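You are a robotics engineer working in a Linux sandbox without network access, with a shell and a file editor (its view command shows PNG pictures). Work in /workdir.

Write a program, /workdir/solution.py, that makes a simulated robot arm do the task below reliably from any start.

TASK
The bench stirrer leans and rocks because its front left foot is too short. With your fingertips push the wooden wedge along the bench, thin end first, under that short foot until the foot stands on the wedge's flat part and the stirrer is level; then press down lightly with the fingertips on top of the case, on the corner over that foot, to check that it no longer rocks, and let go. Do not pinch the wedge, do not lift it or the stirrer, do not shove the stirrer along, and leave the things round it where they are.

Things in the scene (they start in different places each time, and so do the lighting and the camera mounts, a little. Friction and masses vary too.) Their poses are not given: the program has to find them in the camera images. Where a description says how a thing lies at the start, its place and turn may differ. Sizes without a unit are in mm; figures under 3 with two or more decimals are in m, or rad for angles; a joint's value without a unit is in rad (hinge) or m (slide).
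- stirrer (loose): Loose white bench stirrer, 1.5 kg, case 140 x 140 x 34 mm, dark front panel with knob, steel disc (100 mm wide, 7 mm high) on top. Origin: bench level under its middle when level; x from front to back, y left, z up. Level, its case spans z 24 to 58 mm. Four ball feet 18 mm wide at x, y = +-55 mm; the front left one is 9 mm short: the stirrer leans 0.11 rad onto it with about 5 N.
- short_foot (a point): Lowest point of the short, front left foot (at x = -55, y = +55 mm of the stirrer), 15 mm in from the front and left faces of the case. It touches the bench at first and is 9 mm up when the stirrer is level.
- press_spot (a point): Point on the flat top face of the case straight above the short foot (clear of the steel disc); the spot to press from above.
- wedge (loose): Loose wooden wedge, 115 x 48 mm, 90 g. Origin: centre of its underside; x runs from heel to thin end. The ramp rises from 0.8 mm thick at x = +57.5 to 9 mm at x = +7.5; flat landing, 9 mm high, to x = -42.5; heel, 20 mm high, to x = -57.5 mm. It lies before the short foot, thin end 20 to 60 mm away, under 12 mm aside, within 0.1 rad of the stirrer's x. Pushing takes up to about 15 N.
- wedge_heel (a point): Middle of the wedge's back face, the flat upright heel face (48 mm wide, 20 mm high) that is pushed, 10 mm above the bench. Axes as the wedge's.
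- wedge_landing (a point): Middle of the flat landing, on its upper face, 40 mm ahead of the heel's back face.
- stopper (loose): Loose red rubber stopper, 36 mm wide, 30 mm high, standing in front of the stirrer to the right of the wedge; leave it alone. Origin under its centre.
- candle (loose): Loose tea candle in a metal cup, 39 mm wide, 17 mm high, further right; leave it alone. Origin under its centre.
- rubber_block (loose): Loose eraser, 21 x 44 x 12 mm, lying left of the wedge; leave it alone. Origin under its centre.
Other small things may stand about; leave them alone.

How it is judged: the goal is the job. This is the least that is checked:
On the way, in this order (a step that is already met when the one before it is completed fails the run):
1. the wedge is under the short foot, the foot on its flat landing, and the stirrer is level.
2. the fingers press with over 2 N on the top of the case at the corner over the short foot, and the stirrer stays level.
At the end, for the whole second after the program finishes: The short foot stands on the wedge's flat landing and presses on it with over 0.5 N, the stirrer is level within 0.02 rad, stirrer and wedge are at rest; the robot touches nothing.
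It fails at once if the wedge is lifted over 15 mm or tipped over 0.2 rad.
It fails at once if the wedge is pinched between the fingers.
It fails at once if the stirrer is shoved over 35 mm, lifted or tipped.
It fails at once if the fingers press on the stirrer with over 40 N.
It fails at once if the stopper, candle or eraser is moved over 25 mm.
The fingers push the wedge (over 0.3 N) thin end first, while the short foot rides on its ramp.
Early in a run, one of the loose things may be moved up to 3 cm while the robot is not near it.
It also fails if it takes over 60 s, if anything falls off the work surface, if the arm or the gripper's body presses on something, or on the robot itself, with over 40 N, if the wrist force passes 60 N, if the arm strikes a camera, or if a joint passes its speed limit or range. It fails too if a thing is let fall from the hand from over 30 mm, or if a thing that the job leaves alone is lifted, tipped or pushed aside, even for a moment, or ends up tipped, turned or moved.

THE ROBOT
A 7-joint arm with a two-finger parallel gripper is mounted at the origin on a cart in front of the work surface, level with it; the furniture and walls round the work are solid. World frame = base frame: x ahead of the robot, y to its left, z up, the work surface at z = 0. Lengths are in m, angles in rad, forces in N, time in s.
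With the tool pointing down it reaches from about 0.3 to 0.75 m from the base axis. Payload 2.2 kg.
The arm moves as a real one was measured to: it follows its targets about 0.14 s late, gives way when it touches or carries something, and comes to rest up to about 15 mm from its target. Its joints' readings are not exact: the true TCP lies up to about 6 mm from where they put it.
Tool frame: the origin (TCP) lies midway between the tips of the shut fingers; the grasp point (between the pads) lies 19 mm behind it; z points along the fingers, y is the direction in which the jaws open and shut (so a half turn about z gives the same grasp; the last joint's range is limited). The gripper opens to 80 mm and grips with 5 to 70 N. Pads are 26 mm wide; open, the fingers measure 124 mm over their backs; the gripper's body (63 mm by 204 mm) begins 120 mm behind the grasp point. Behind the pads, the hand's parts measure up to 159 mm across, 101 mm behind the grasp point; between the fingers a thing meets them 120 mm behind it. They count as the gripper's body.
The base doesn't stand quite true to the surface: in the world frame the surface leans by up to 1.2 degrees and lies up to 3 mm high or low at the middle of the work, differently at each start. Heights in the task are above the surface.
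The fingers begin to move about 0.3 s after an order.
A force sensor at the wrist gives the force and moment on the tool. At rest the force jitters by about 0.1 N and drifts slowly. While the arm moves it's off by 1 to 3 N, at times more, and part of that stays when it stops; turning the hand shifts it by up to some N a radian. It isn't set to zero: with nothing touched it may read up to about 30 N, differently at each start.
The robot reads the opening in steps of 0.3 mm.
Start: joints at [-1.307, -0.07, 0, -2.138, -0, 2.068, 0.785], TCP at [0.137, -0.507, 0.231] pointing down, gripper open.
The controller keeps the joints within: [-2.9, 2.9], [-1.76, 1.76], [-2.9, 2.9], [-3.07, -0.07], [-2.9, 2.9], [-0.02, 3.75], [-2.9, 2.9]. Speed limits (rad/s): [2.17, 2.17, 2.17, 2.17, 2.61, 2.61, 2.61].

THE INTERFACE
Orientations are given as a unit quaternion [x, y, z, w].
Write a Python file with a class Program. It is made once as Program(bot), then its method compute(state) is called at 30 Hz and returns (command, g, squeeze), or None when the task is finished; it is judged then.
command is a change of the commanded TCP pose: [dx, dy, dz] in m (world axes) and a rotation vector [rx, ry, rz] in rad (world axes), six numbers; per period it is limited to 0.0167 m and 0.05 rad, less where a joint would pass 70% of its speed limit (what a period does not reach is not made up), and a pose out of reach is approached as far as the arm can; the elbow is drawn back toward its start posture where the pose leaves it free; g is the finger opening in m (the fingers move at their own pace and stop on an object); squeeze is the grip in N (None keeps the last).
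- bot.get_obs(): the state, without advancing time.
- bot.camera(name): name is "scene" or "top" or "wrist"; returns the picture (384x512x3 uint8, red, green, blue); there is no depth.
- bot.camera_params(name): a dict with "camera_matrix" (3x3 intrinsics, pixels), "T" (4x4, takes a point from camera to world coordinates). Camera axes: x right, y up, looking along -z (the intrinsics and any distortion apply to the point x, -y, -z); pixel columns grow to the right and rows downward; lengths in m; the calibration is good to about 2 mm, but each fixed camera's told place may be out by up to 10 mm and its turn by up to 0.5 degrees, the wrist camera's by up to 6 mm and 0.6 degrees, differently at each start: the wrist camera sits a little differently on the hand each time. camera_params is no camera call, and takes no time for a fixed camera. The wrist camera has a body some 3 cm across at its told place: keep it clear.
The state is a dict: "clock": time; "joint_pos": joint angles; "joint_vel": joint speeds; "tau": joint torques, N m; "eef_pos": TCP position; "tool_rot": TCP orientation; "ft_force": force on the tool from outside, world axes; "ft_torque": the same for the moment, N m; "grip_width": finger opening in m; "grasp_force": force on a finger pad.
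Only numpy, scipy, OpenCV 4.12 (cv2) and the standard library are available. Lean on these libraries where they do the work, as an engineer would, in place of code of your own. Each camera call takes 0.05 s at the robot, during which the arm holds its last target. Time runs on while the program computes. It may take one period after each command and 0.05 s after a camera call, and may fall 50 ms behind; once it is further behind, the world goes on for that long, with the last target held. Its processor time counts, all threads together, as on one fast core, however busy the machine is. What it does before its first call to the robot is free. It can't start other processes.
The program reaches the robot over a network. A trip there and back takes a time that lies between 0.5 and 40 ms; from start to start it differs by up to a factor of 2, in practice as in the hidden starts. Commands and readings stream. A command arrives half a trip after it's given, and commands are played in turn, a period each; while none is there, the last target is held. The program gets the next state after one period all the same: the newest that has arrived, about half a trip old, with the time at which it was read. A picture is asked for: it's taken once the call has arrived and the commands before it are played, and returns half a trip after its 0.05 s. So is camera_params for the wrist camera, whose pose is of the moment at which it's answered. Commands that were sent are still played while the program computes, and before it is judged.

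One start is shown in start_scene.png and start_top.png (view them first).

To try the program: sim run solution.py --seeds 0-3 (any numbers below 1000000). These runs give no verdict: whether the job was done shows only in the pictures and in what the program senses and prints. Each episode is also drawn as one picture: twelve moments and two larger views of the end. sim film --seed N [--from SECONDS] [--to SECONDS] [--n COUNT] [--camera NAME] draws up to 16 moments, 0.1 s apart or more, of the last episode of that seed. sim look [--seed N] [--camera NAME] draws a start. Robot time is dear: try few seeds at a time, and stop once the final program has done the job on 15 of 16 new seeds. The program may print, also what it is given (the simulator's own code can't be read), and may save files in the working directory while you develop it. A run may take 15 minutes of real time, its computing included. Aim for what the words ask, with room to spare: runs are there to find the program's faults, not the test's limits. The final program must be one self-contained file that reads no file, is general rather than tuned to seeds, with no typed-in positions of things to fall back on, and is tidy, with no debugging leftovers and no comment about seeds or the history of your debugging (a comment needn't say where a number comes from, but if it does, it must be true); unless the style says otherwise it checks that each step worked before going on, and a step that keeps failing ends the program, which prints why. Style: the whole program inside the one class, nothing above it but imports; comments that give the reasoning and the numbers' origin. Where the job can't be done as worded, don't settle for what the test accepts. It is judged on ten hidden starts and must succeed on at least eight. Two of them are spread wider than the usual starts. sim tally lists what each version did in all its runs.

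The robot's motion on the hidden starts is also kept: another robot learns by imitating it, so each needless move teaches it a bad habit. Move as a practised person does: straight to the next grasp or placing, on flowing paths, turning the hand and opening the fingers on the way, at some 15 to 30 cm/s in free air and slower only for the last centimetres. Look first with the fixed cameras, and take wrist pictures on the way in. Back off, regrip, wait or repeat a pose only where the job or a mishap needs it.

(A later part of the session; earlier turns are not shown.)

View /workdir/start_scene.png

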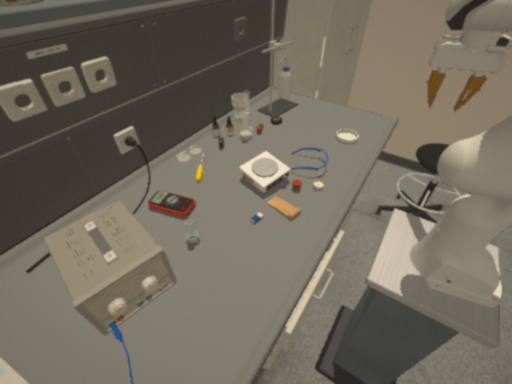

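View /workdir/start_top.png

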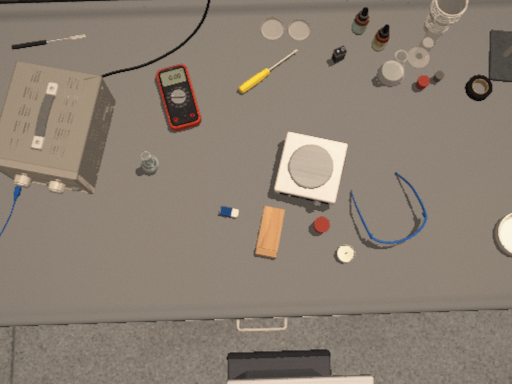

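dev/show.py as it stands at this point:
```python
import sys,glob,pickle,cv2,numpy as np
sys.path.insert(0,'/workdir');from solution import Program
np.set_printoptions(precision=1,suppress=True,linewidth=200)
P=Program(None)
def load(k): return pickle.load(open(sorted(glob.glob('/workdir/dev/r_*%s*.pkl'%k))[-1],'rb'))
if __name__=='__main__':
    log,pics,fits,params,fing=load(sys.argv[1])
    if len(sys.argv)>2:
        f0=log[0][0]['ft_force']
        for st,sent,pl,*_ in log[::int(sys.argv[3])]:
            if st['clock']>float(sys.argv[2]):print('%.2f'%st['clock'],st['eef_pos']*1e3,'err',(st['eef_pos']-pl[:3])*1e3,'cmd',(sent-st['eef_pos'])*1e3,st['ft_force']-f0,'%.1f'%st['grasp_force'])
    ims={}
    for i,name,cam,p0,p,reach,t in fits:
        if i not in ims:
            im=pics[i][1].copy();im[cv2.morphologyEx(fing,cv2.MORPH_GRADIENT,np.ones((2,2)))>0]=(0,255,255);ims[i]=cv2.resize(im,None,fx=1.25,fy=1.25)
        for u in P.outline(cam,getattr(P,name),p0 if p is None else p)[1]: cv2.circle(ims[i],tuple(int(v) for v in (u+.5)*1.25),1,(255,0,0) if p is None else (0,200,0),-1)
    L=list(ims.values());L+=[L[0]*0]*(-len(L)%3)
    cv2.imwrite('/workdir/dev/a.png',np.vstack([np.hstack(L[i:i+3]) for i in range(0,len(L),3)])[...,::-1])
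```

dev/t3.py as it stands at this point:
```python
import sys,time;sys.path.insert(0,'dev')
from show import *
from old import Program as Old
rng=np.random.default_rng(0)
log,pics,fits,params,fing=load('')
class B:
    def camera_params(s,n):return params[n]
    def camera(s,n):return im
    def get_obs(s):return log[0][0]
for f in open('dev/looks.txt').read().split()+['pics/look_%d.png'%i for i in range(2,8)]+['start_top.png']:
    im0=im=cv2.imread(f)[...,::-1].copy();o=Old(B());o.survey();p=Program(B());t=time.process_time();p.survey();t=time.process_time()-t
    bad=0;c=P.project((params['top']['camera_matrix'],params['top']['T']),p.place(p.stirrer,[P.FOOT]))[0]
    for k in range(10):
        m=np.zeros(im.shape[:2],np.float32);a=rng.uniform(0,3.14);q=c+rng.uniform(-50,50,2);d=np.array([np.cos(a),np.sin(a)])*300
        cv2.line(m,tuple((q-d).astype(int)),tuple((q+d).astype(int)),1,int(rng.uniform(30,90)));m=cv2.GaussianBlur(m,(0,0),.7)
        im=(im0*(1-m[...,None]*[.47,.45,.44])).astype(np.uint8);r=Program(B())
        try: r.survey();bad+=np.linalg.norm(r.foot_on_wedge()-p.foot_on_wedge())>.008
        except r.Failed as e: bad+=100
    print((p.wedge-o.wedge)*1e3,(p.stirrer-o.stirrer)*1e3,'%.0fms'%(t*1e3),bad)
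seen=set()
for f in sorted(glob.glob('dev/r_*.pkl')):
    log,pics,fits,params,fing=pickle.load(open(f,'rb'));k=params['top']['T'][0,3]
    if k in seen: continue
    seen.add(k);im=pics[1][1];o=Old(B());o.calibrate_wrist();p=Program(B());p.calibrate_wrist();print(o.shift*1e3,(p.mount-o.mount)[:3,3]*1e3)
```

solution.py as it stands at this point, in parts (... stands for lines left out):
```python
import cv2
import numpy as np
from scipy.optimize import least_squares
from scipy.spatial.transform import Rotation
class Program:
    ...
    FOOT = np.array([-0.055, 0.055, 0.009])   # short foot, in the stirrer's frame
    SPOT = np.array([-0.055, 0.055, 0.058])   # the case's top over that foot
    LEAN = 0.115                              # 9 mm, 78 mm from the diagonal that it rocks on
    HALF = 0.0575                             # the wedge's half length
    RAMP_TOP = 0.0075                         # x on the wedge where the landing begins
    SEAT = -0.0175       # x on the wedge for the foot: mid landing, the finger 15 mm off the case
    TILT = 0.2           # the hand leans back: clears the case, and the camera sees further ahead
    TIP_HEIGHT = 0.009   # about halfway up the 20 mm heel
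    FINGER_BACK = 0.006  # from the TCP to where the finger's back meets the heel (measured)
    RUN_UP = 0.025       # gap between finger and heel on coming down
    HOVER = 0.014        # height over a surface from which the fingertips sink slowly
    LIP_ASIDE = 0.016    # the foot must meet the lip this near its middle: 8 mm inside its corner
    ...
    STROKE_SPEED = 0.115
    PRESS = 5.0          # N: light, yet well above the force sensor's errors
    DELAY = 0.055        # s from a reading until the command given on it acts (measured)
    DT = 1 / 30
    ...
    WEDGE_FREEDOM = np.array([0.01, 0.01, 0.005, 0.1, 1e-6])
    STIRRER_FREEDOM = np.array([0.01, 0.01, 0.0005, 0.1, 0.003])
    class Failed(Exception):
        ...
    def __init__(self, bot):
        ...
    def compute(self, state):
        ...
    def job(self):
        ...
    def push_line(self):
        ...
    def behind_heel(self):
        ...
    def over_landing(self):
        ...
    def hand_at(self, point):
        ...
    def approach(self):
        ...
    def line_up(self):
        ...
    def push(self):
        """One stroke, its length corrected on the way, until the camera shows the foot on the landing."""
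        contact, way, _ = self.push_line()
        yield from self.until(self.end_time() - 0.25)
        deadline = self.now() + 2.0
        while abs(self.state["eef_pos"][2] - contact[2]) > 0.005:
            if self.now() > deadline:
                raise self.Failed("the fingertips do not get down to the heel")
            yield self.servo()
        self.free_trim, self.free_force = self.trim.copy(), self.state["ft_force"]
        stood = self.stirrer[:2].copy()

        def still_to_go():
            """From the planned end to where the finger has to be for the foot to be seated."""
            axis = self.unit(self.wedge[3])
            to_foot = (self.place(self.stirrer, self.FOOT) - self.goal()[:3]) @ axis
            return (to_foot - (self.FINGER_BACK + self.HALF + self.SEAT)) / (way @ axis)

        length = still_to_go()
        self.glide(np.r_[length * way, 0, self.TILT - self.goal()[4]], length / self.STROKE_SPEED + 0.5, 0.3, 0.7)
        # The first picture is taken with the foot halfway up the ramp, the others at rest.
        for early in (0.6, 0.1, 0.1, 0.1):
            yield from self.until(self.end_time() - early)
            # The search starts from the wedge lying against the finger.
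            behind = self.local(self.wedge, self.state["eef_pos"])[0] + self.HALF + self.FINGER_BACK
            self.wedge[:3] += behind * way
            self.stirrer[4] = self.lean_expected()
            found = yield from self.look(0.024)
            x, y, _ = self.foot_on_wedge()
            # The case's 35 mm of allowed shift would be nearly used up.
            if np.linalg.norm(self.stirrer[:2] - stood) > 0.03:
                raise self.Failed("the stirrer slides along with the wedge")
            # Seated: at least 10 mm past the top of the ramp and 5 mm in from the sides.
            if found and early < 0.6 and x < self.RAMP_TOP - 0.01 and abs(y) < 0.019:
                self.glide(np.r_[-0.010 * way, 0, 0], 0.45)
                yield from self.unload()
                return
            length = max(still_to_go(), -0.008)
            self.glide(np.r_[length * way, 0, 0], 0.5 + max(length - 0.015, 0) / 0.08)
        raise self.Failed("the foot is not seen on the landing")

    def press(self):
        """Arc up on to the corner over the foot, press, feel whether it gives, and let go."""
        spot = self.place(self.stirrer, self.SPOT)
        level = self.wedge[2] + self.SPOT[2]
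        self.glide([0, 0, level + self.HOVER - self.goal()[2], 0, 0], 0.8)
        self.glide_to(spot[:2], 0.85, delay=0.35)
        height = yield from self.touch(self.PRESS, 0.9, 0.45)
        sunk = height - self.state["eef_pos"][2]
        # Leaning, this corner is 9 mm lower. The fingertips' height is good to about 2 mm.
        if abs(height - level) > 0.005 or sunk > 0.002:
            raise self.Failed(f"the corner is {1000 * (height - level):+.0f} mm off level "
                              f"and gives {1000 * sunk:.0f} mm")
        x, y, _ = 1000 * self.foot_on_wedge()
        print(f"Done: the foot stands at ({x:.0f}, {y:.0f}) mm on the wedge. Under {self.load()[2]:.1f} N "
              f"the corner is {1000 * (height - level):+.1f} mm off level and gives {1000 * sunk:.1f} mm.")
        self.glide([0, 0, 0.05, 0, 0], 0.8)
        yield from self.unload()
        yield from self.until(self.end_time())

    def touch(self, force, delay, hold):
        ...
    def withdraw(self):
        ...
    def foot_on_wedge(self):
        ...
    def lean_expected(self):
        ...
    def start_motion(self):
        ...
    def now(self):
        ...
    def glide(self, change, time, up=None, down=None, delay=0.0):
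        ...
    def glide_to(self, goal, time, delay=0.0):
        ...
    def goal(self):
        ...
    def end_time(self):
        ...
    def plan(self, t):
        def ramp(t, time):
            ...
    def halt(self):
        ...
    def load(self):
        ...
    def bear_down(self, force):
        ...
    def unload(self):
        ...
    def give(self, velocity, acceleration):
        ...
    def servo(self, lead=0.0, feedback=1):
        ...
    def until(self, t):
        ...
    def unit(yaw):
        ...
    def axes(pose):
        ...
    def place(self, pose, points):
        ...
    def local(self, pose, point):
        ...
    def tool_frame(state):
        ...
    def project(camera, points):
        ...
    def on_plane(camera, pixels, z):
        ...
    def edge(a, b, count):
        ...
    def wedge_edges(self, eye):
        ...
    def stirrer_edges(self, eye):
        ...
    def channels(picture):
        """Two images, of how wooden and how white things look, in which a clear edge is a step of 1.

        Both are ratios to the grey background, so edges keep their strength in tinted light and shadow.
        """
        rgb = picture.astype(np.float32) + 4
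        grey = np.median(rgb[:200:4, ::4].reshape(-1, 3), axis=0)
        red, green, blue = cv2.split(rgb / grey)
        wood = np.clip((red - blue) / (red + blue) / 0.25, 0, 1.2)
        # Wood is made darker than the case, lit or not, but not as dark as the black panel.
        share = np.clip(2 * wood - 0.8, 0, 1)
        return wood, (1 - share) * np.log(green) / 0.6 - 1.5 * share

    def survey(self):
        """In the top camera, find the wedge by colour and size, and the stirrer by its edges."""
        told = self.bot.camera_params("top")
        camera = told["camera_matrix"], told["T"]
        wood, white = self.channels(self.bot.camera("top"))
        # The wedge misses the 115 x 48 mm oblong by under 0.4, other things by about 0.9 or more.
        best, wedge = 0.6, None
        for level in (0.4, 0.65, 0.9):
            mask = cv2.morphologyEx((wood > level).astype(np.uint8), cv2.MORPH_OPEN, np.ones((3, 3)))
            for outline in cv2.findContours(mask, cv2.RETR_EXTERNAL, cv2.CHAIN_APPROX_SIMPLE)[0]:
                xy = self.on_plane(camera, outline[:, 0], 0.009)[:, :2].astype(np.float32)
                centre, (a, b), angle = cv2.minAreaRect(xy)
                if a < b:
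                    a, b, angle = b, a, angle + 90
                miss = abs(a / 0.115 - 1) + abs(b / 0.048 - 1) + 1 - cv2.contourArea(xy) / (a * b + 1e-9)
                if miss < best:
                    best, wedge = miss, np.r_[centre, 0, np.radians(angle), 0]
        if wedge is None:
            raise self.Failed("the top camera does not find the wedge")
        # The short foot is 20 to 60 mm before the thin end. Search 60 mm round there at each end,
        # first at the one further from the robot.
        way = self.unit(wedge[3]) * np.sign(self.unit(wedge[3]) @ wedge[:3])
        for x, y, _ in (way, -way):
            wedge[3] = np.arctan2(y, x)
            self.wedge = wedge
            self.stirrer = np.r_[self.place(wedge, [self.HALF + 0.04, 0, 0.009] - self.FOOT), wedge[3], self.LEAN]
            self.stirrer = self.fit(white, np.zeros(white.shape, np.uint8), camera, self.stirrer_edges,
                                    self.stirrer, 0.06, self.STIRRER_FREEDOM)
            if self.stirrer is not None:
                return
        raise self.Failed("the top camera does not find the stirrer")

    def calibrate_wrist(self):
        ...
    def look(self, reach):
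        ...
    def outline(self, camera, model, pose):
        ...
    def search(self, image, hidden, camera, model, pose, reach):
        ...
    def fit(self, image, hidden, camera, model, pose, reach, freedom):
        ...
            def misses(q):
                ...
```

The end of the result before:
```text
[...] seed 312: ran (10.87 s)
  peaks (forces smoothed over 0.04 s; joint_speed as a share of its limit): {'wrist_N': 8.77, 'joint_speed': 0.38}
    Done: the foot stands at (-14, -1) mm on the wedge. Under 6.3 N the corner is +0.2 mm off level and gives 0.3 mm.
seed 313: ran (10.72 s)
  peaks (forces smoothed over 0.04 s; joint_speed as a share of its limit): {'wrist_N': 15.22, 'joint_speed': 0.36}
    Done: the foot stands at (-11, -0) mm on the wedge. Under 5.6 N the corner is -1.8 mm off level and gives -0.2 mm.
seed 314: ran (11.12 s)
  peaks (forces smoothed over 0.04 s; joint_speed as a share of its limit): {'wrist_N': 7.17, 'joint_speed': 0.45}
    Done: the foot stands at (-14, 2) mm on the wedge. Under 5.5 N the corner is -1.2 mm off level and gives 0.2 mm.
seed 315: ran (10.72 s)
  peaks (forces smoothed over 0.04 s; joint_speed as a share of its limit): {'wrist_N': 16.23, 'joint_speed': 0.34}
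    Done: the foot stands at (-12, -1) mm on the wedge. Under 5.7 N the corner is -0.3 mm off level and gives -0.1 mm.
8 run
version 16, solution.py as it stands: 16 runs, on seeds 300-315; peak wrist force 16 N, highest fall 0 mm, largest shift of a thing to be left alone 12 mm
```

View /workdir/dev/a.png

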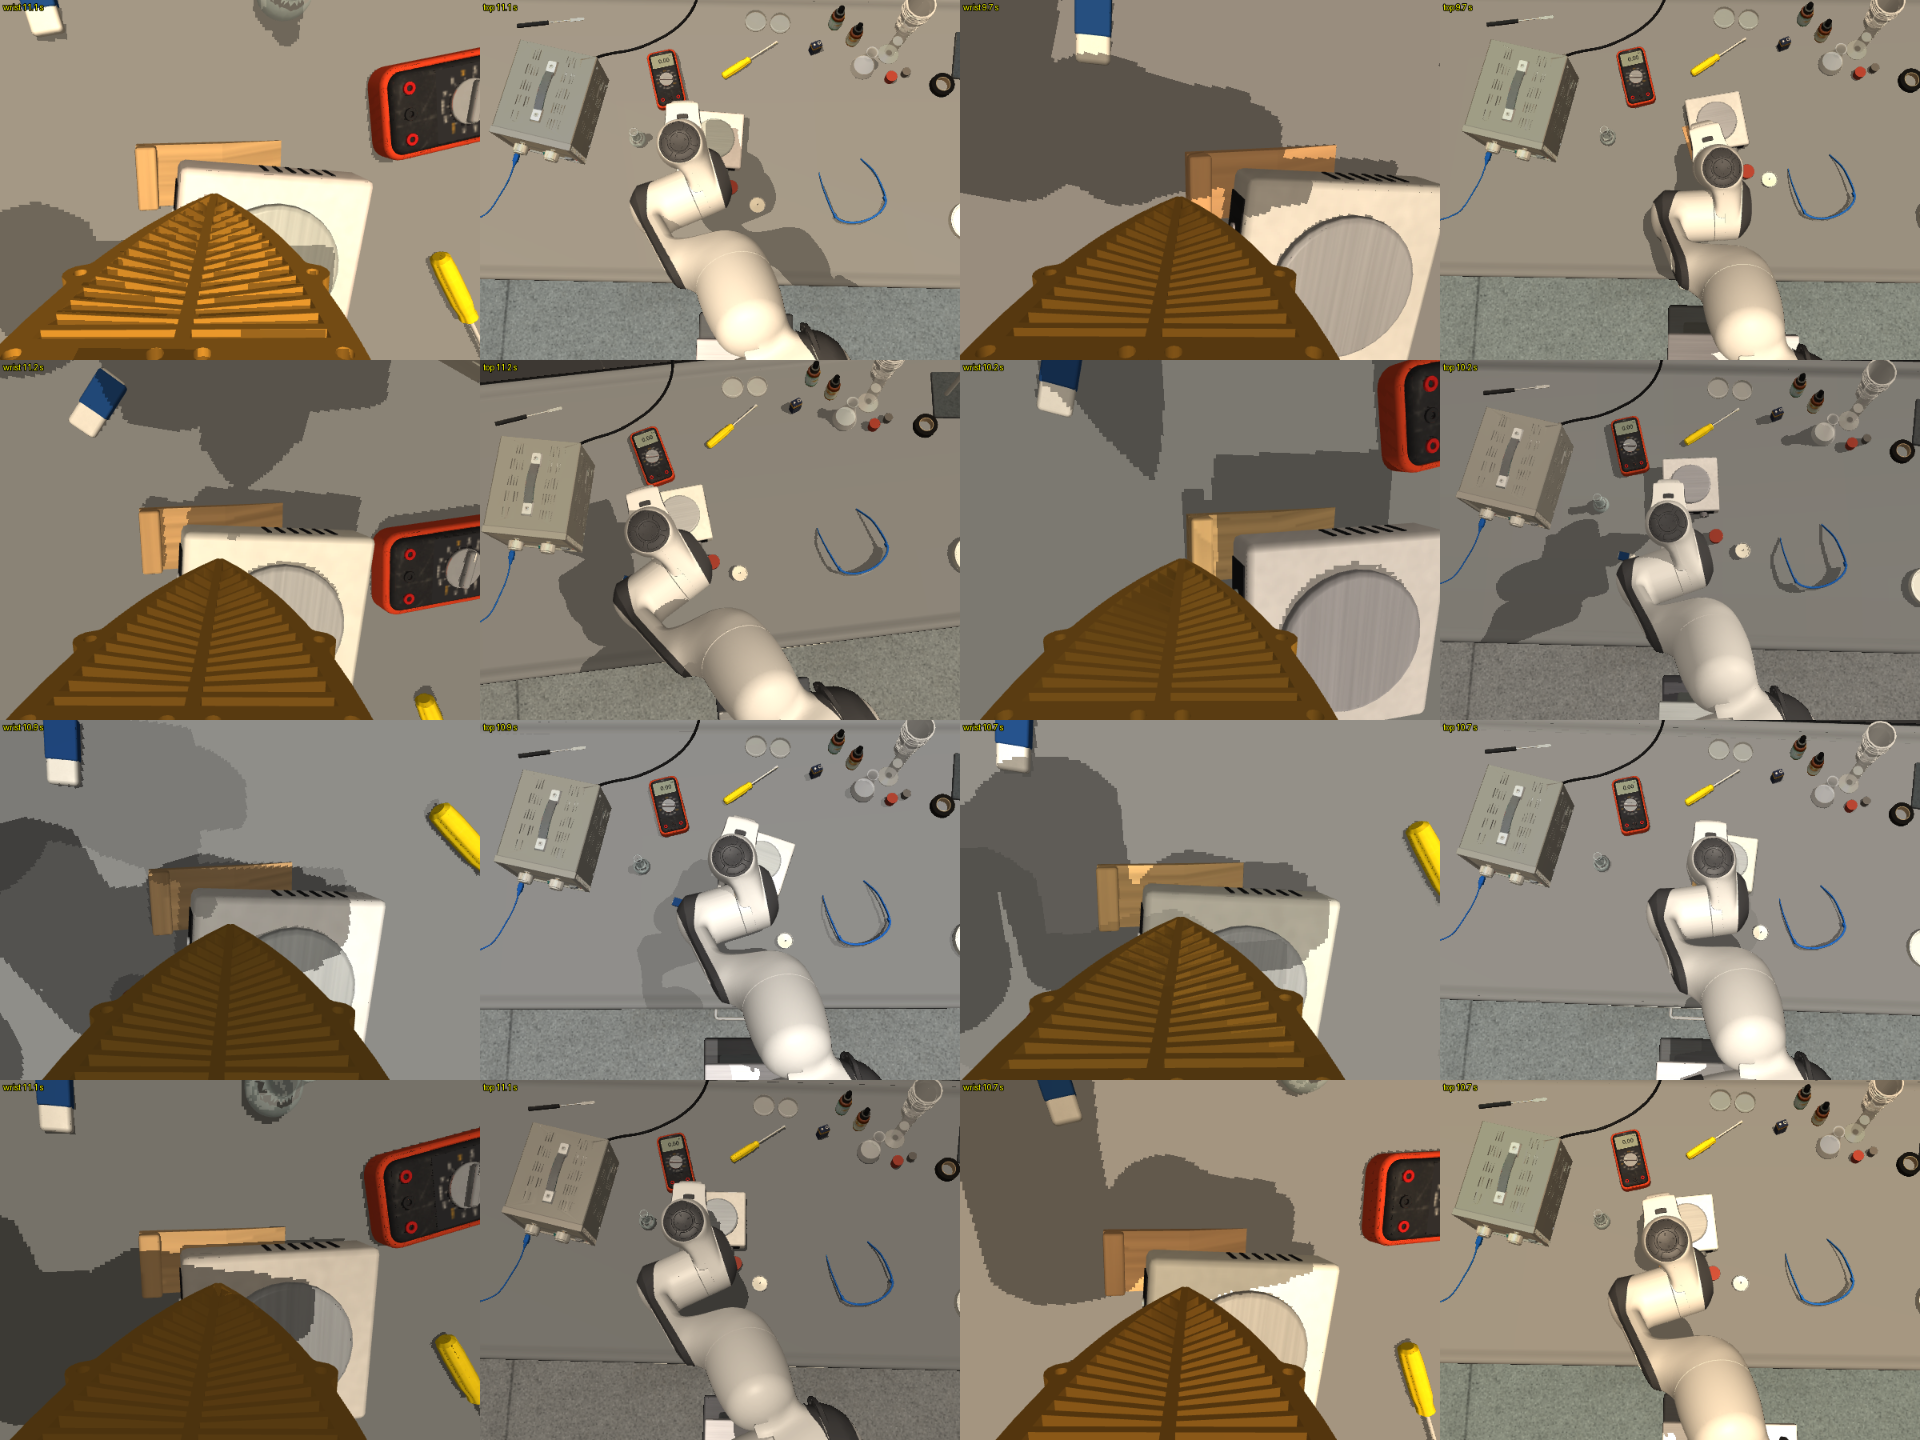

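```bash
cd /workdir; sim run dev/run.py --seeds 309 | grep -v -E "drawn|printed"; python3 dev/show.py ""; cp dev/a.png dev/b.png; sim run dev/run.py --seeds 311 | grep -v -E "drawn|printed"; python3 dev/show.py ""; python3 -c "
import cv2,numpy as np
cv2.imwrite('dev/a.png',np.vstack([cv2.imread('dev/%s.png'%k) for k in 'ba']))"
```

View /workdir/dev/a.png

```text
seed 309: ran (9.81 s)
  peaks (forces smoothed over 0.04 s; joint_speed as a share of its limit): {'wrist_N': 10.54, 'joint_speed': 0.46}
    _1799220807_664462.pkl top [536.6  55.1   0.  280.2   0. ] [683.   39.5  -0.1 231.5 114.4] foot [83.8  2.5  0. ]
    2.91 w [522.5  57.9  -1.6 254.5] s [667.7  39.6  -2.  204.  112.1] foot [83.5  3.8 -0.1] tcp [-81.1 -35.4 212.3]  0/0 11ms 0/0 15ms
    3.56 w [523.3  59.   -3.  260.1] s [668.1  41.6  -2.9 207.8 111.5] foot [83.1  4.1  0.4] tcp [-84.5  -4.5  81.8]  0/0 12ms 0/0 9ms
    5.38 w [594.8  80.1  -2.6 238.4] s [673.6  42.   -2.4 175.8  22.3] foot [16.   2.8  7.4] tcp [-49.   -0.7   8.4]  0/0 12ms 0/0 10ms
    6.00 w [623.2  89.3  -3.5 276. ] s [673.6  42.   -3.5 175.8   0. ] foot [-13.7   0.9   9. ] tcp [-61.8  -0.6   9.3]  0/0 12ms LOST 0/0 9ms
    6.62 w [624.2  89.6  -3.5 276.4] s [673.6  42.   -3.5 175.8   0. ] foot [-14.6   1.    9. ] tcp [-62.7  -0.4   9.2]  0/0 11ms LOST 0/0 10ms
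    7.23 w [624.3  89.6  -3.5 273.2] s [673.6  42.   -3.5 175.8   0. ] foot [-14.8   1.    9. ] tcp [-62.6  -0.4   9.4]  0/0 10ms LOST 0/0 8ms
    Stopped: the foot is not seen on the landing.
    shift [0. 0. 0.] q4min -2.78
1 run
seed 311: ran (10.32 s)
  peaks (forces smoothed over 0.04 s; joint_speed as a share of its limit): {'wrist_N': 6.86, 'joint_speed': 0.33}
    _1799220816_932665.pkl top [518.6 141.1   0.   31.7   0. ] [692.6 103.    0.1 119.5 114.7] foot [112.7   6.7   0.1]
    3.19 w [508.6 135.9   1.5  28.5] s [679.2  95.9   1.5 109.3 114.5] foot [109.8   5.9   0.1] tcp [-77.7 -29.  209.9]  0/0 12ms 0/0 11ms
    3.83 w [510.5 132.9   0.7  28.5] s [681.1  93.3   0.8 110.  115.6] foot [109.7   6.3   0.1] tcp [-86.6   0.9  84.8]  0/0 12ms 0/0 12ms
    5.92 w [597.8 139.    1.2  34.8] s [687.5  89.5   1.2  54.5  18. ] foot [31.8  1.5  7.5] tcp [-35.3   0.2   7.9]  0/0 12ms 0/0 11ms
    6.53 w [644.3 141.7  -0.5  41.4] s [687.5  89.5  -0.5  54.5   0. ] foot [-14.7   0.4   9. ] tcp [-61.8   0.    9.9]  0/0 12ms LOST 0/0 1ms
    7.14 w [645.5 141.9  -0.3  41.3] s [687.5  89.5  -0.3  54.5   0. ] foot [-15.9   0.3   9. ] tcp [-62.5   0.2   9.5]  0/0 12ms LOST 0/0 1ms
    7.76 w [645.6 141.9  -0.3  40.7] s [687.5  89.5  -0.3  54.5   0. ] foot [-16.    0.2   9. ] tcp [-62.5   0.2   9.6]  0/0 8ms LOST 0/0 2ms
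    Stopped: the foot is not seen on the landing.
    shift [0. 0. 0.] q4min -2.78
1 run
Traceback (most recent call last):
  File "/workdir/dev/show.py", line 16, in <module>
    for u in P.outline(cam,getattr(P,name),p0 if p is None else p)[1]: cv2.circle(ims[i],tuple(int(v) for v in (u+.5)*1.25),1,(255,0,0) if p is None else (0,200,0),-1)
             ~~~~~~~~~^^^^^^^^^^^^^^^^^^^^^^^^^^^^^^^^^^^^^^^^^^^^
  File "/workdir/solution.py", line 543, in outline
    edges = model(self.local(pose, camera[1][:3, 3]))
  File "/workdir/solution.py", line 414, in stirrer_edges
    if self.foot_on_wedge()[0] < 0.045:
       ~~~~~~~~~~~~~~~~~~^^
  File "/workdir/solution.py", line 227, in foot_on_wedge
    return self.local(self.wedge, self.place(self.stirrer, self.FOOT))
                      ^^^^^^^^^^
AttributeError: 'Program' object has no attribute 'wedge'. Did you mean: 'edge'?
Traceback (most recent call last):
  File "/workdir/dev/show.py", line 16, in <module>
    for u in P.outline(cam,getattr(P,name),p0 if p is None else p)[1]: cv2.circle(ims[i],tuple(int(v) for v in (u+.5)*1.25),1,(255,0,0) if p is None else (0,200,0),-1)
             ~~~~~~~~~^^^^^^^^^^^^^^^^^^^^^^^^^^^^^^^^^^^^^^^^^^^^
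  File "/workdir/solution.py", line 543, in outline
    edges = model(self.local(pose, camera[1][:3, 3]))
  File "/workdir/solution.py", line 414, in stirrer_edges
    if self.foot_on_wedge()[0] < 0.045:
       ~~~~~~~~~~~~~~~~~~^^
  File "/workdir/solution.py", line 227, in foot_on_wedge
    return self.local(self.wedge, self.place(self.stirrer, self.FOOT))
                      ^^^^^^^^^^
AttributeError: 'Program' object has no attribute 'wedge'. Did you mean: 'edge'?
```

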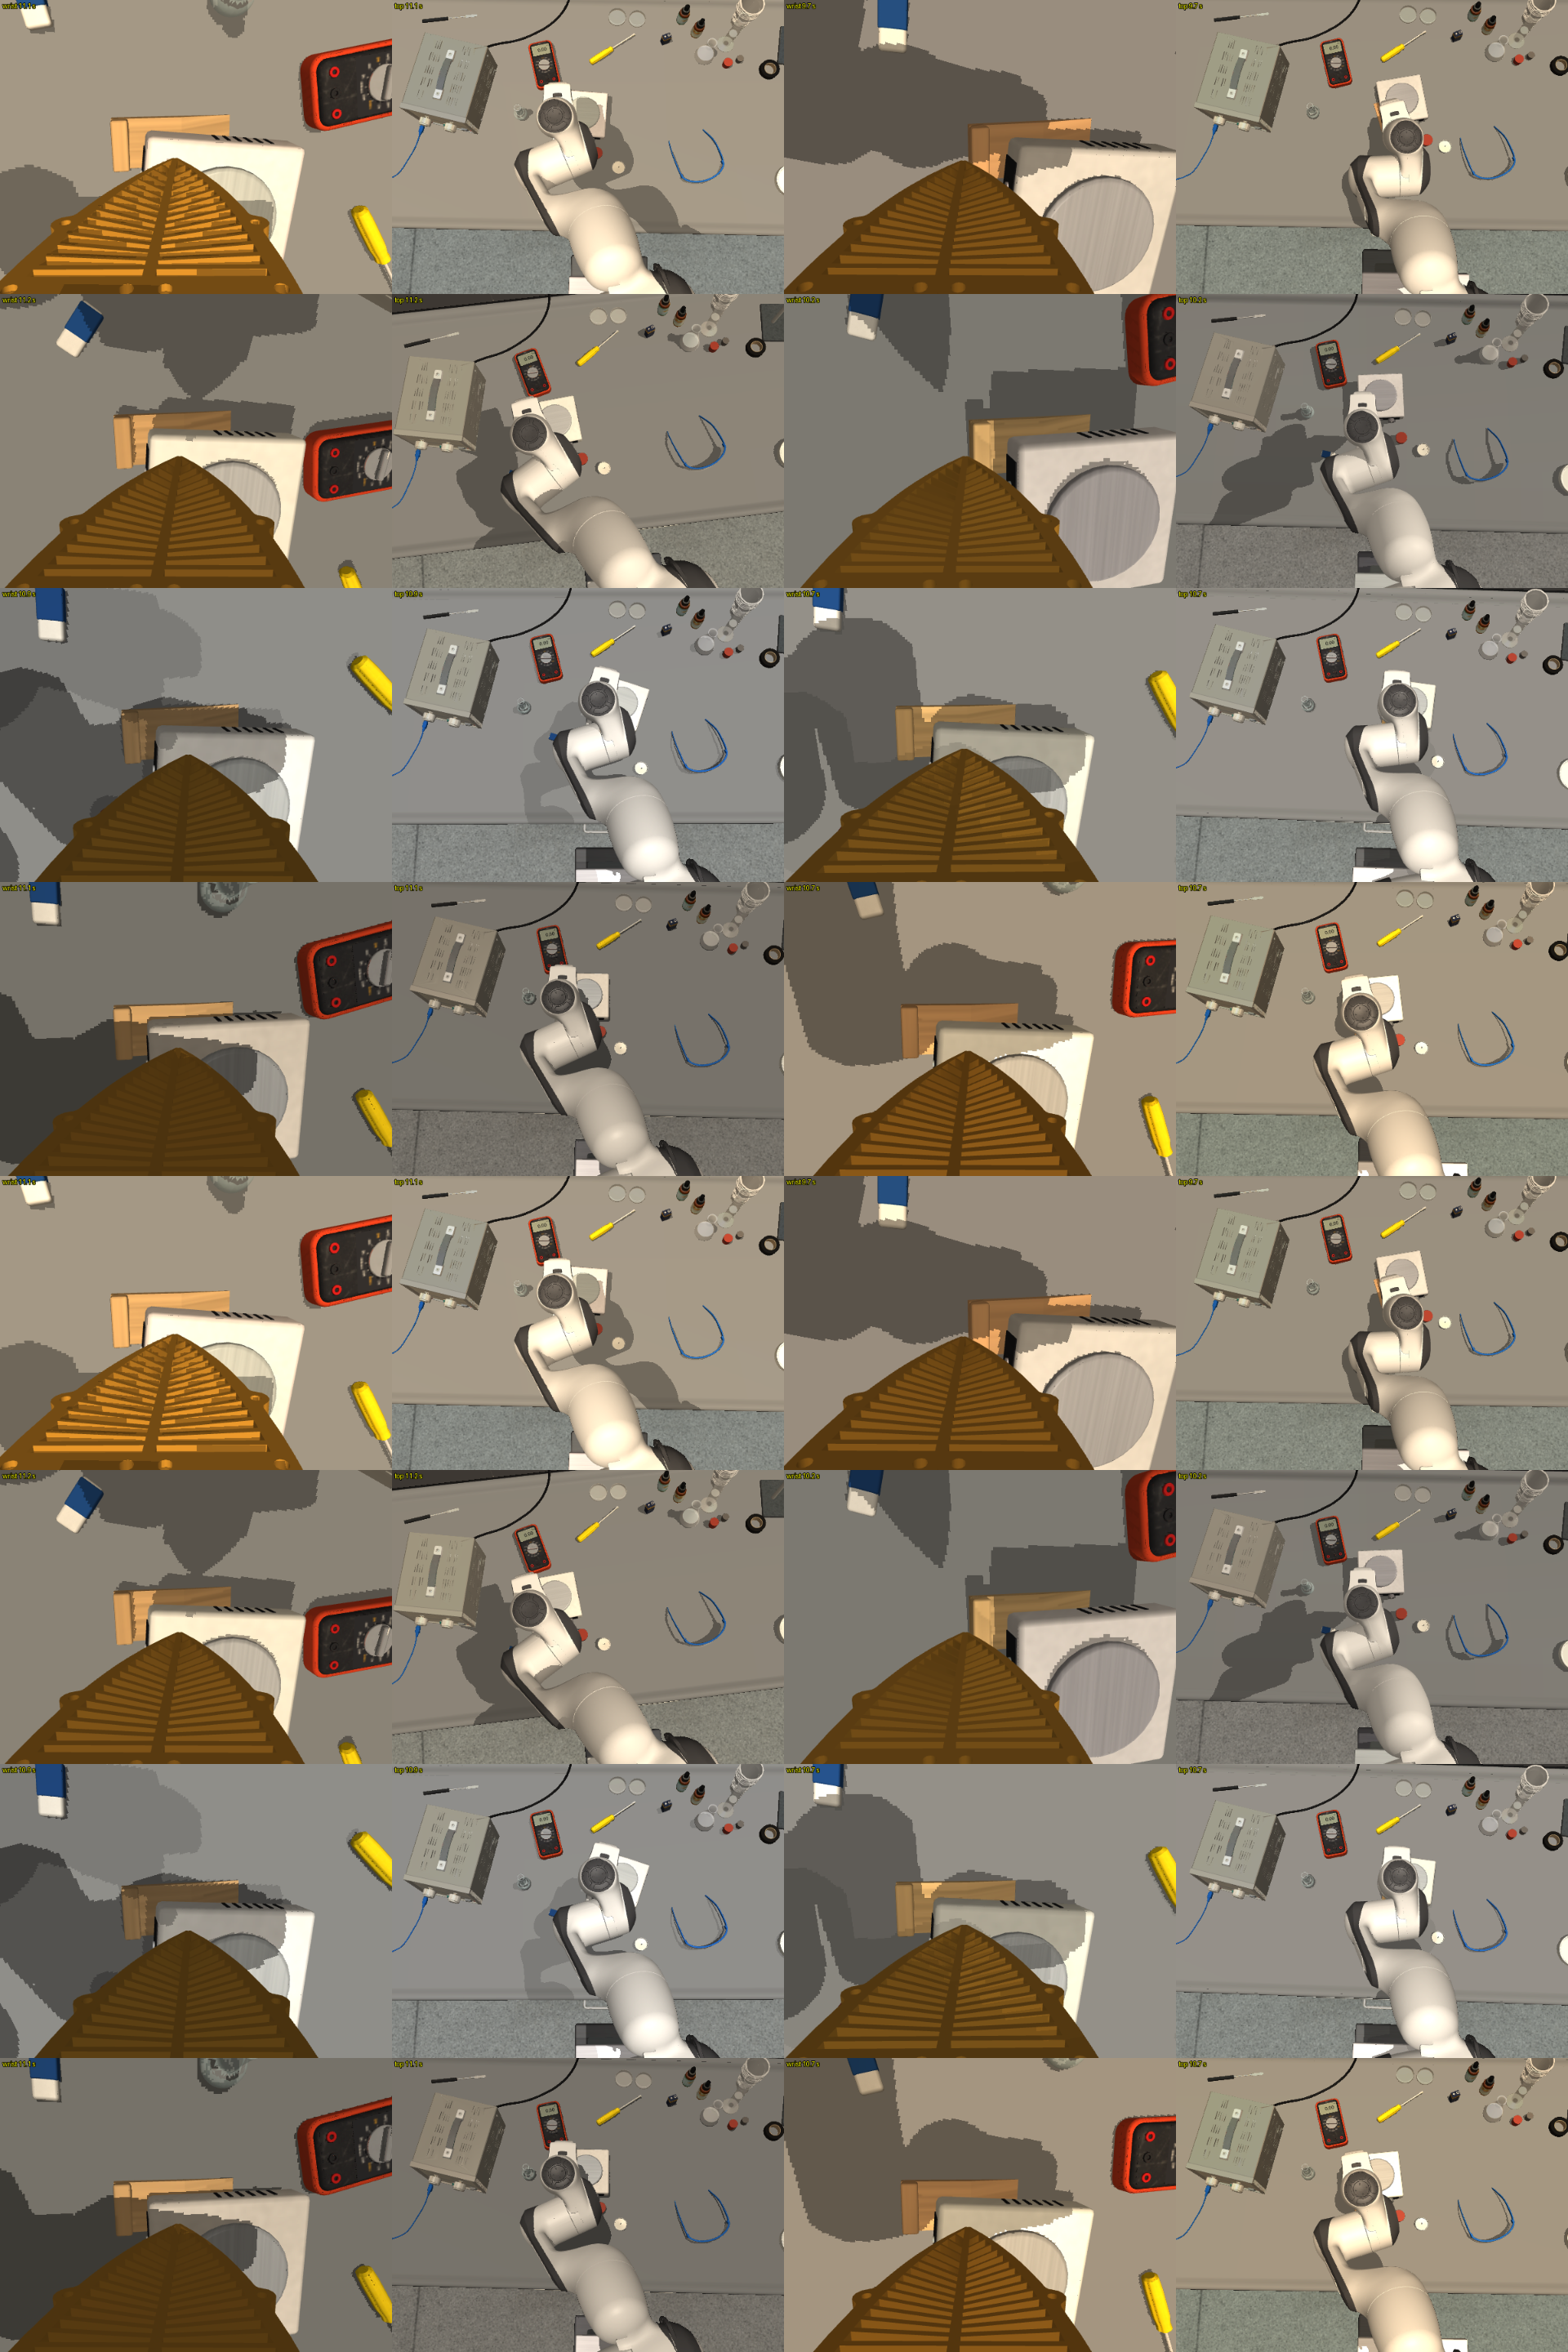

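```bash
cd /workdir; cat > dev/t4.py <<'E'
import sys;sys.path.insert(0,'dev')
from show import *
out=[]
for k in ('664462','932665'):
    log,pics,fits,params,fing=load(k);fits=fits[1:]
    (i,_,cam,w0,w1,reach,t),(_,_,_,s0,s1,_,_)=fits[6:8]
    P.wedge=w1;P.stirrer=s0;wood,white=P.channels(pics[i][1]);q=P.search(white,fing,cam,P.stirrer_edges,s0,reach);print((q-s0)*1e3)
    for im in (pics[i][1],cv2.cvtColor(np.clip(white*50+160,0,255).astype(np.uint8),cv2.COLOR_GRAY2RGB)):
        im=cv2.resize(im,None,fx=3,fy=3)
        for p,c in ((s0,(0,255,0)),(q,(255,0,0))):
            for u in P.outline(cam,P.stirrer_edges,p)[1]: cv2.circle(im,tuple(int(v) for v in (u+.5)*3),2,c,-1)
        out.append(im[480:,640:])
cv2.imwrite('dev/a.png',np.vstack([np.hstack(out[:2]),np.hstack(out[2:])])[...,::-1])
E
python3 dev/t4.py
```

View /workdir/dev/a.png

```text
[0. 0. 0. 0. 0.]
[0. 0. 0. 0. 0.]
```

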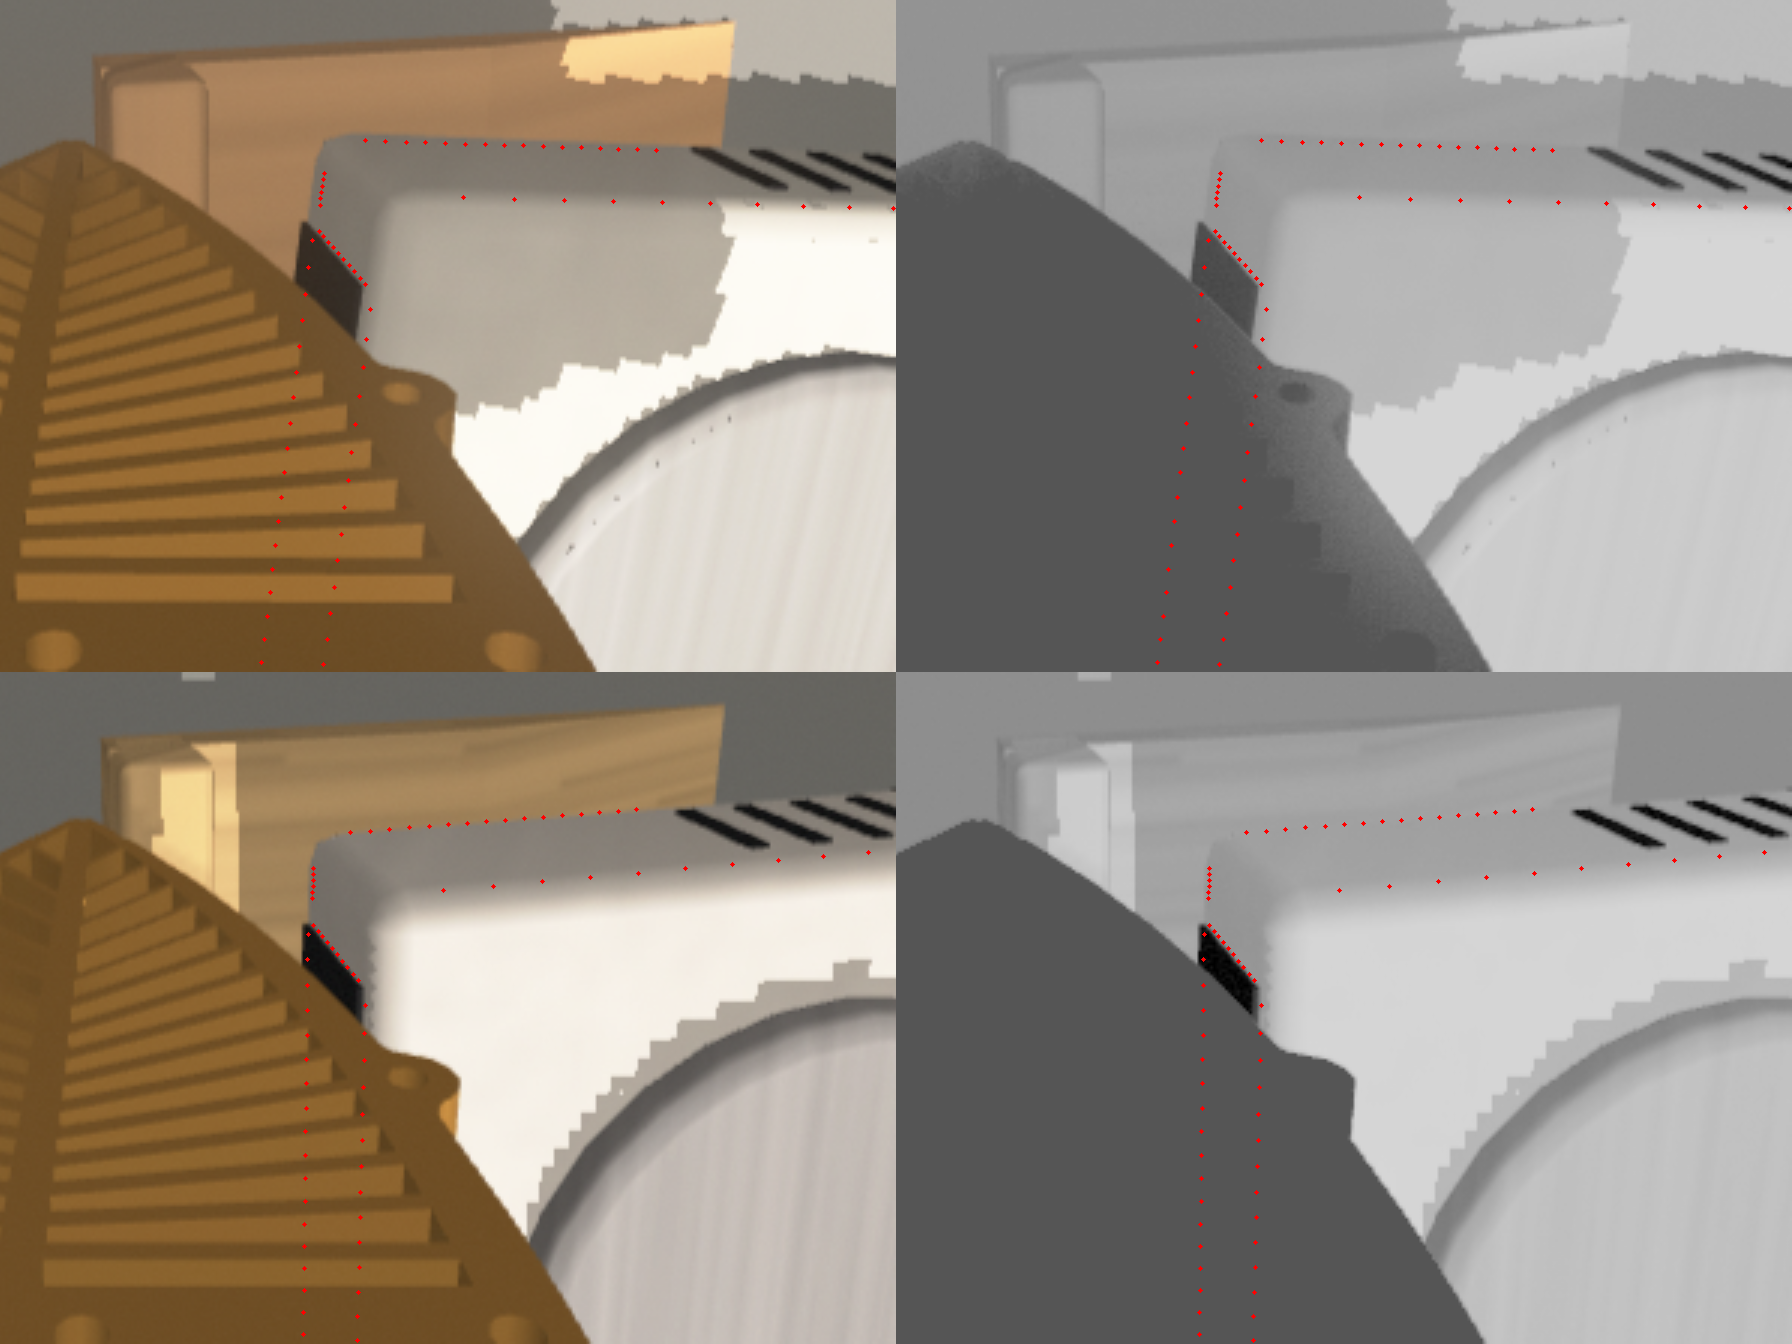

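```bash
cd /workdir; cat > dev/t5.py <<'E'
import sys;sys.path.insert(0,'dev')
from show import *
np.set_printoptions(precision=2)
seen=set()
for f in sorted(glob.glob('dev/r_*.pkl'))[::-1]:
    log,pics,fits,params,fing=pickle.load(open(f,'rb'));k=params['top']['T'][0,3]
    if k in seen: continue
    seen.add(k);row=[]
    for i,n,cam,w0,w1,*_ in fits:
        if n!='wedge_edges' or w1 is None: continue
        im=pics[i][1];wood,white=P.channels(im);u=P.project(cam,P.place(w1,[[-.03,.018,.009],[0,.018,.009],[.04,.019,.003]])).astype(int)
        row.append(wood[u[:,1],u[:,0]])
    print(f[-10:-4],*row[:4],im[u[0,1],u[0,0]],np.median(im[:200].reshape(-1,3),0))
E
python3 dev/t5.py
```

```text
932665 [1.03 1.02 0.96] [0.98 0.99 0.94] [0.82 0.94 0.96] [0.25 0.26 0.25] [152 123  84] [145. 122.  97.]
664462 [0.92 0.92 0.94] [0.76 0.73 0.7 ] [0.92 0.9  0.88] [0.36 0.33 0.18] [172 131  93] [166. 128. 107.]
525875 [0.94 0.96 0.78] [0.83 0.81 0.75] [1.05 0.91 0.81] [0.89 0.95 0.77] [227 190 134] [153. 151. 146.]
609857 [0.85 0.89 0.62] [0.99 0.62 0.72] [0.95 0.45 0.56] [0.63 0.64 0.97] [236 221 151] [103.  99.  92.]
363188 [0.71 0.77 0.8 ] [0.94 0.99 0.98] [0.94 0.97 0.95] [0.93 0.96 0.96] [237 192 136] [179. 174. 165.]
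920715 [0.95 0.95 1.01] [0.9  0.87 0.96] [0.99 0.96 0.99] [1.03 1.03 1.06] [222 170 121] [157. 154. 147.]
622862 [0.57 0.32 0.45] [0.43 0.43 0.54] [0.69 0.67 0.79] [0.6  0.6  0.74] [245 223 153] [168. 158. 143.]
507591 [1.05 1.04 0.97] [1.05 0.85 0.77] [1.08 1.06 0.95] [1.02 1.06 0.63] [142 110  77] [204. 198. 190.]
417077 [0.81 0.81 0.82] [0.9  0.61 0.57] [0.92 0.89 0.52] [148 117  84] [197. 193. 182.]
889069 [1.07 1.05 1.08] [1.07 1.04 1.06] [1.07 1.07 1.09] [219 170 116] [130. 127. 121.]
239020 [0.82 0.83 0.85] [0.77 0.77 0.79] [1.13 1.1  1.1 ] [0.93 0.93 0.89] [136 103  69] [124. 105.  90.]
275970 [0.99 0.97 0.99] [0.97 0.98 0.97] [0.99 1.01 1.  ] [225 176 128] [135. 132. 129.]
```

```bash
cd /workdir; python3 - <<'E'
s=open('/workdir/solution.py').read()
def rep(a,b):
    global s
    assert a in s,a
    s=s.replace(a,b)
rep('''        rgb = picture.astype(np.float32) + 4
        grey = np.median(rgb[:200:4, ::4].reshape(-1, 3), axis=0)
        red, green, blue = cv2.split(rgb / grey)
''','''        red, green, blue = cv2.split(picture.astype(np.float32) + 4)
        # The background's tint is the median of a ratio, which lit and shaded bench have in common.
        background = np.s_[:200:4, ::4]
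        red /= np.median(red[background] / blue[background])
        green /= np.median(green[background])
''')
rep("share = np.clip(2 * wood - 0.8, 0, 1)","share = np.clip(2.5 * wood - 0.75, 0, 1)")
rep("for level in (0.4, 0.65, 0.9):","for level in (0.25, 0.45, 0.65, 0.9):")
rep('''            found = yield from self.look(0.024)
''','''            yield from self.look(0.024)
''')
rep('''            # Seated: at least 10 mm past the top of the ramp and 5 mm in from the sides.
            if found and early''','''            # Seated: at least 10 mm past the top of the ramp and 5 mm in from the sides. If this
            # picture was unclear the last poses stand; the press then tells whether the case is level.
            if early''')
rep("until the camera shows the foot on the landing.","until the foot is on the landing.")
rep("the foot is not seen on the landing","the foot does not get on to the landing")
rep("height is good to about 2 mm.","height is good to about 3 mm.")
open('/workdir/solution.py','w').write(s)
E
python3 dev/t5.py; cat > dev/t6.py <<'E'
import sys;sys.path.insert(0,'dev')
from show import *
n=0
for f in sorted(glob.glob('dev/r_*.pkl'))[13:]:
    log,pics,fits,params,fing=pickle.load(open(f,'rb'));fits=[x for x in fits if pics[x[0]][0]=='wrist'];row=[]
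    for (i,_,cam,w0,w1,reach,t),(_,_,_,s0,s1,_,_) in zip(fits[::2],fits[1::2]):
        P.wedge=w1;P.stirrer=s0;wood,white=P.channels(pics[i][1]);r=P.fit(white,fing,cam,P.stirrer_edges,s0,reach,P.STIRRER_FREEDOM)
        row.append('LOST' if r is None else '%.1f'%(1e3*np.linalg.norm(P.place(r,P.FOOT)-P.place(s0 if s1 is None else s1,P.FOOT))))
    print(f[-10:-4],row)
E
OMP_NUM_THREADS=1 python3 dev/t6.py; OMP_NUM_THREADS=1 python3 dev/t3.py 2>&1| awk '{printf "%s ", $NF} END {print ""}'
```

```text
932665 [1.03 1.02 0.96] [0.99 1.01 0.95] [0.83 0.95 0.97] [0.97 0.97 0.97] [152 123  84] [145. 122.  97.]
664462 [0.94 0.93 0.96] [1.   0.96 0.93] [1.   0.98 0.96] [0.99 0.96 0.82] [172 131  93] [166. 128. 107.]
525875 [0.94 0.96 0.78] [0.84 0.82 0.76] [1.06 0.92 0.82] [0.9  0.96 0.79] [227 190 134] [153. 151. 146.]
609857 [0.96 1.   0.73] [0.99 0.62 0.72] [0.95 0.45 0.56] [0.62 0.64 0.97] [236 221 151] [103.  99.  92.]
363188 [0.72 0.78 0.81] [0.94 0.98 0.97] [0.94 0.97 0.95] [0.93 0.97 0.97] [237 192 136] [179. 174. 165.]
920715 [0.95 0.96 1.02] [0.95 0.92 1.01] [0.99 0.96 0.99] [1.02 1.02 1.04] [222 170 121] [157. 154. 147.]
622862 [0.67 0.43 0.55] [0.42 0.42 0.53] [0.69 0.68 0.79] [0.6  0.6  0.73] [245 223 153] [168. 158. 143.]
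507591 [1.06 1.05 0.99] [1.05 0.85 0.77] [1.07 1.06 0.94] [1.02 1.06 0.63] [142 110  77] [204. 198. 190.]
417077 [0.83 0.82 0.83] [0.91 0.62 0.58] [0.92 0.89 0.52] [148 117  84] [197. 193. 182.]
889069 [1.07 1.05 1.08] [1.07 1.04 1.06] [1.07 1.07 1.09] [219 170 116] [130. 127. 121.]
239020 [0.82 0.83 0.85] [0.78 0.78 0.81] [1.02 0.98 0.99] [1.03 1.03 1.  ] [136 103  69] [124. 105.  90.]
275970 [0.99 0.97 0.99] [0.97 0.98 0.97] [0.99 1.01 1.  ] [225 176 128] [135. 132. 129.]
248204 ['0.0', '0.0', '0.2', '0.3']
507591 ['0.0', '0.0', '0.0', '0.2']
589515 ['0.0', '0.0', '0.0', '0.2']
622862 ['0.0', '0.0', '0.1', '0.2']
920715 ['0.0', '0.0', '0.2', '0.2']
363188 ['0.0', '0.0', '0.0', '0.0', '0.3', '0.4']
609857 ['0.0', '0.0', '0.0', '0.3', '0.2']
525875 ['0.0', '0.0', '0.0', '0.1', '0.2']
664462 ['0.0', '0.0', '0.2', '2.0', '1.8', '1.7']
932665 ['0.0', '0.0', '0.1', '0.6', '0.5', '0.4']
0 0 0 0 0 0 0 0 0 0 0 0 0 0 0 0 0 0 0 0 0 0 0 0 0 0 0 0 100 0 0 0.2] -0.7] -0.1] -0.1] ] -0.8] ] -0.3] -0.4] -0.8] -3.5] 0.2]
```

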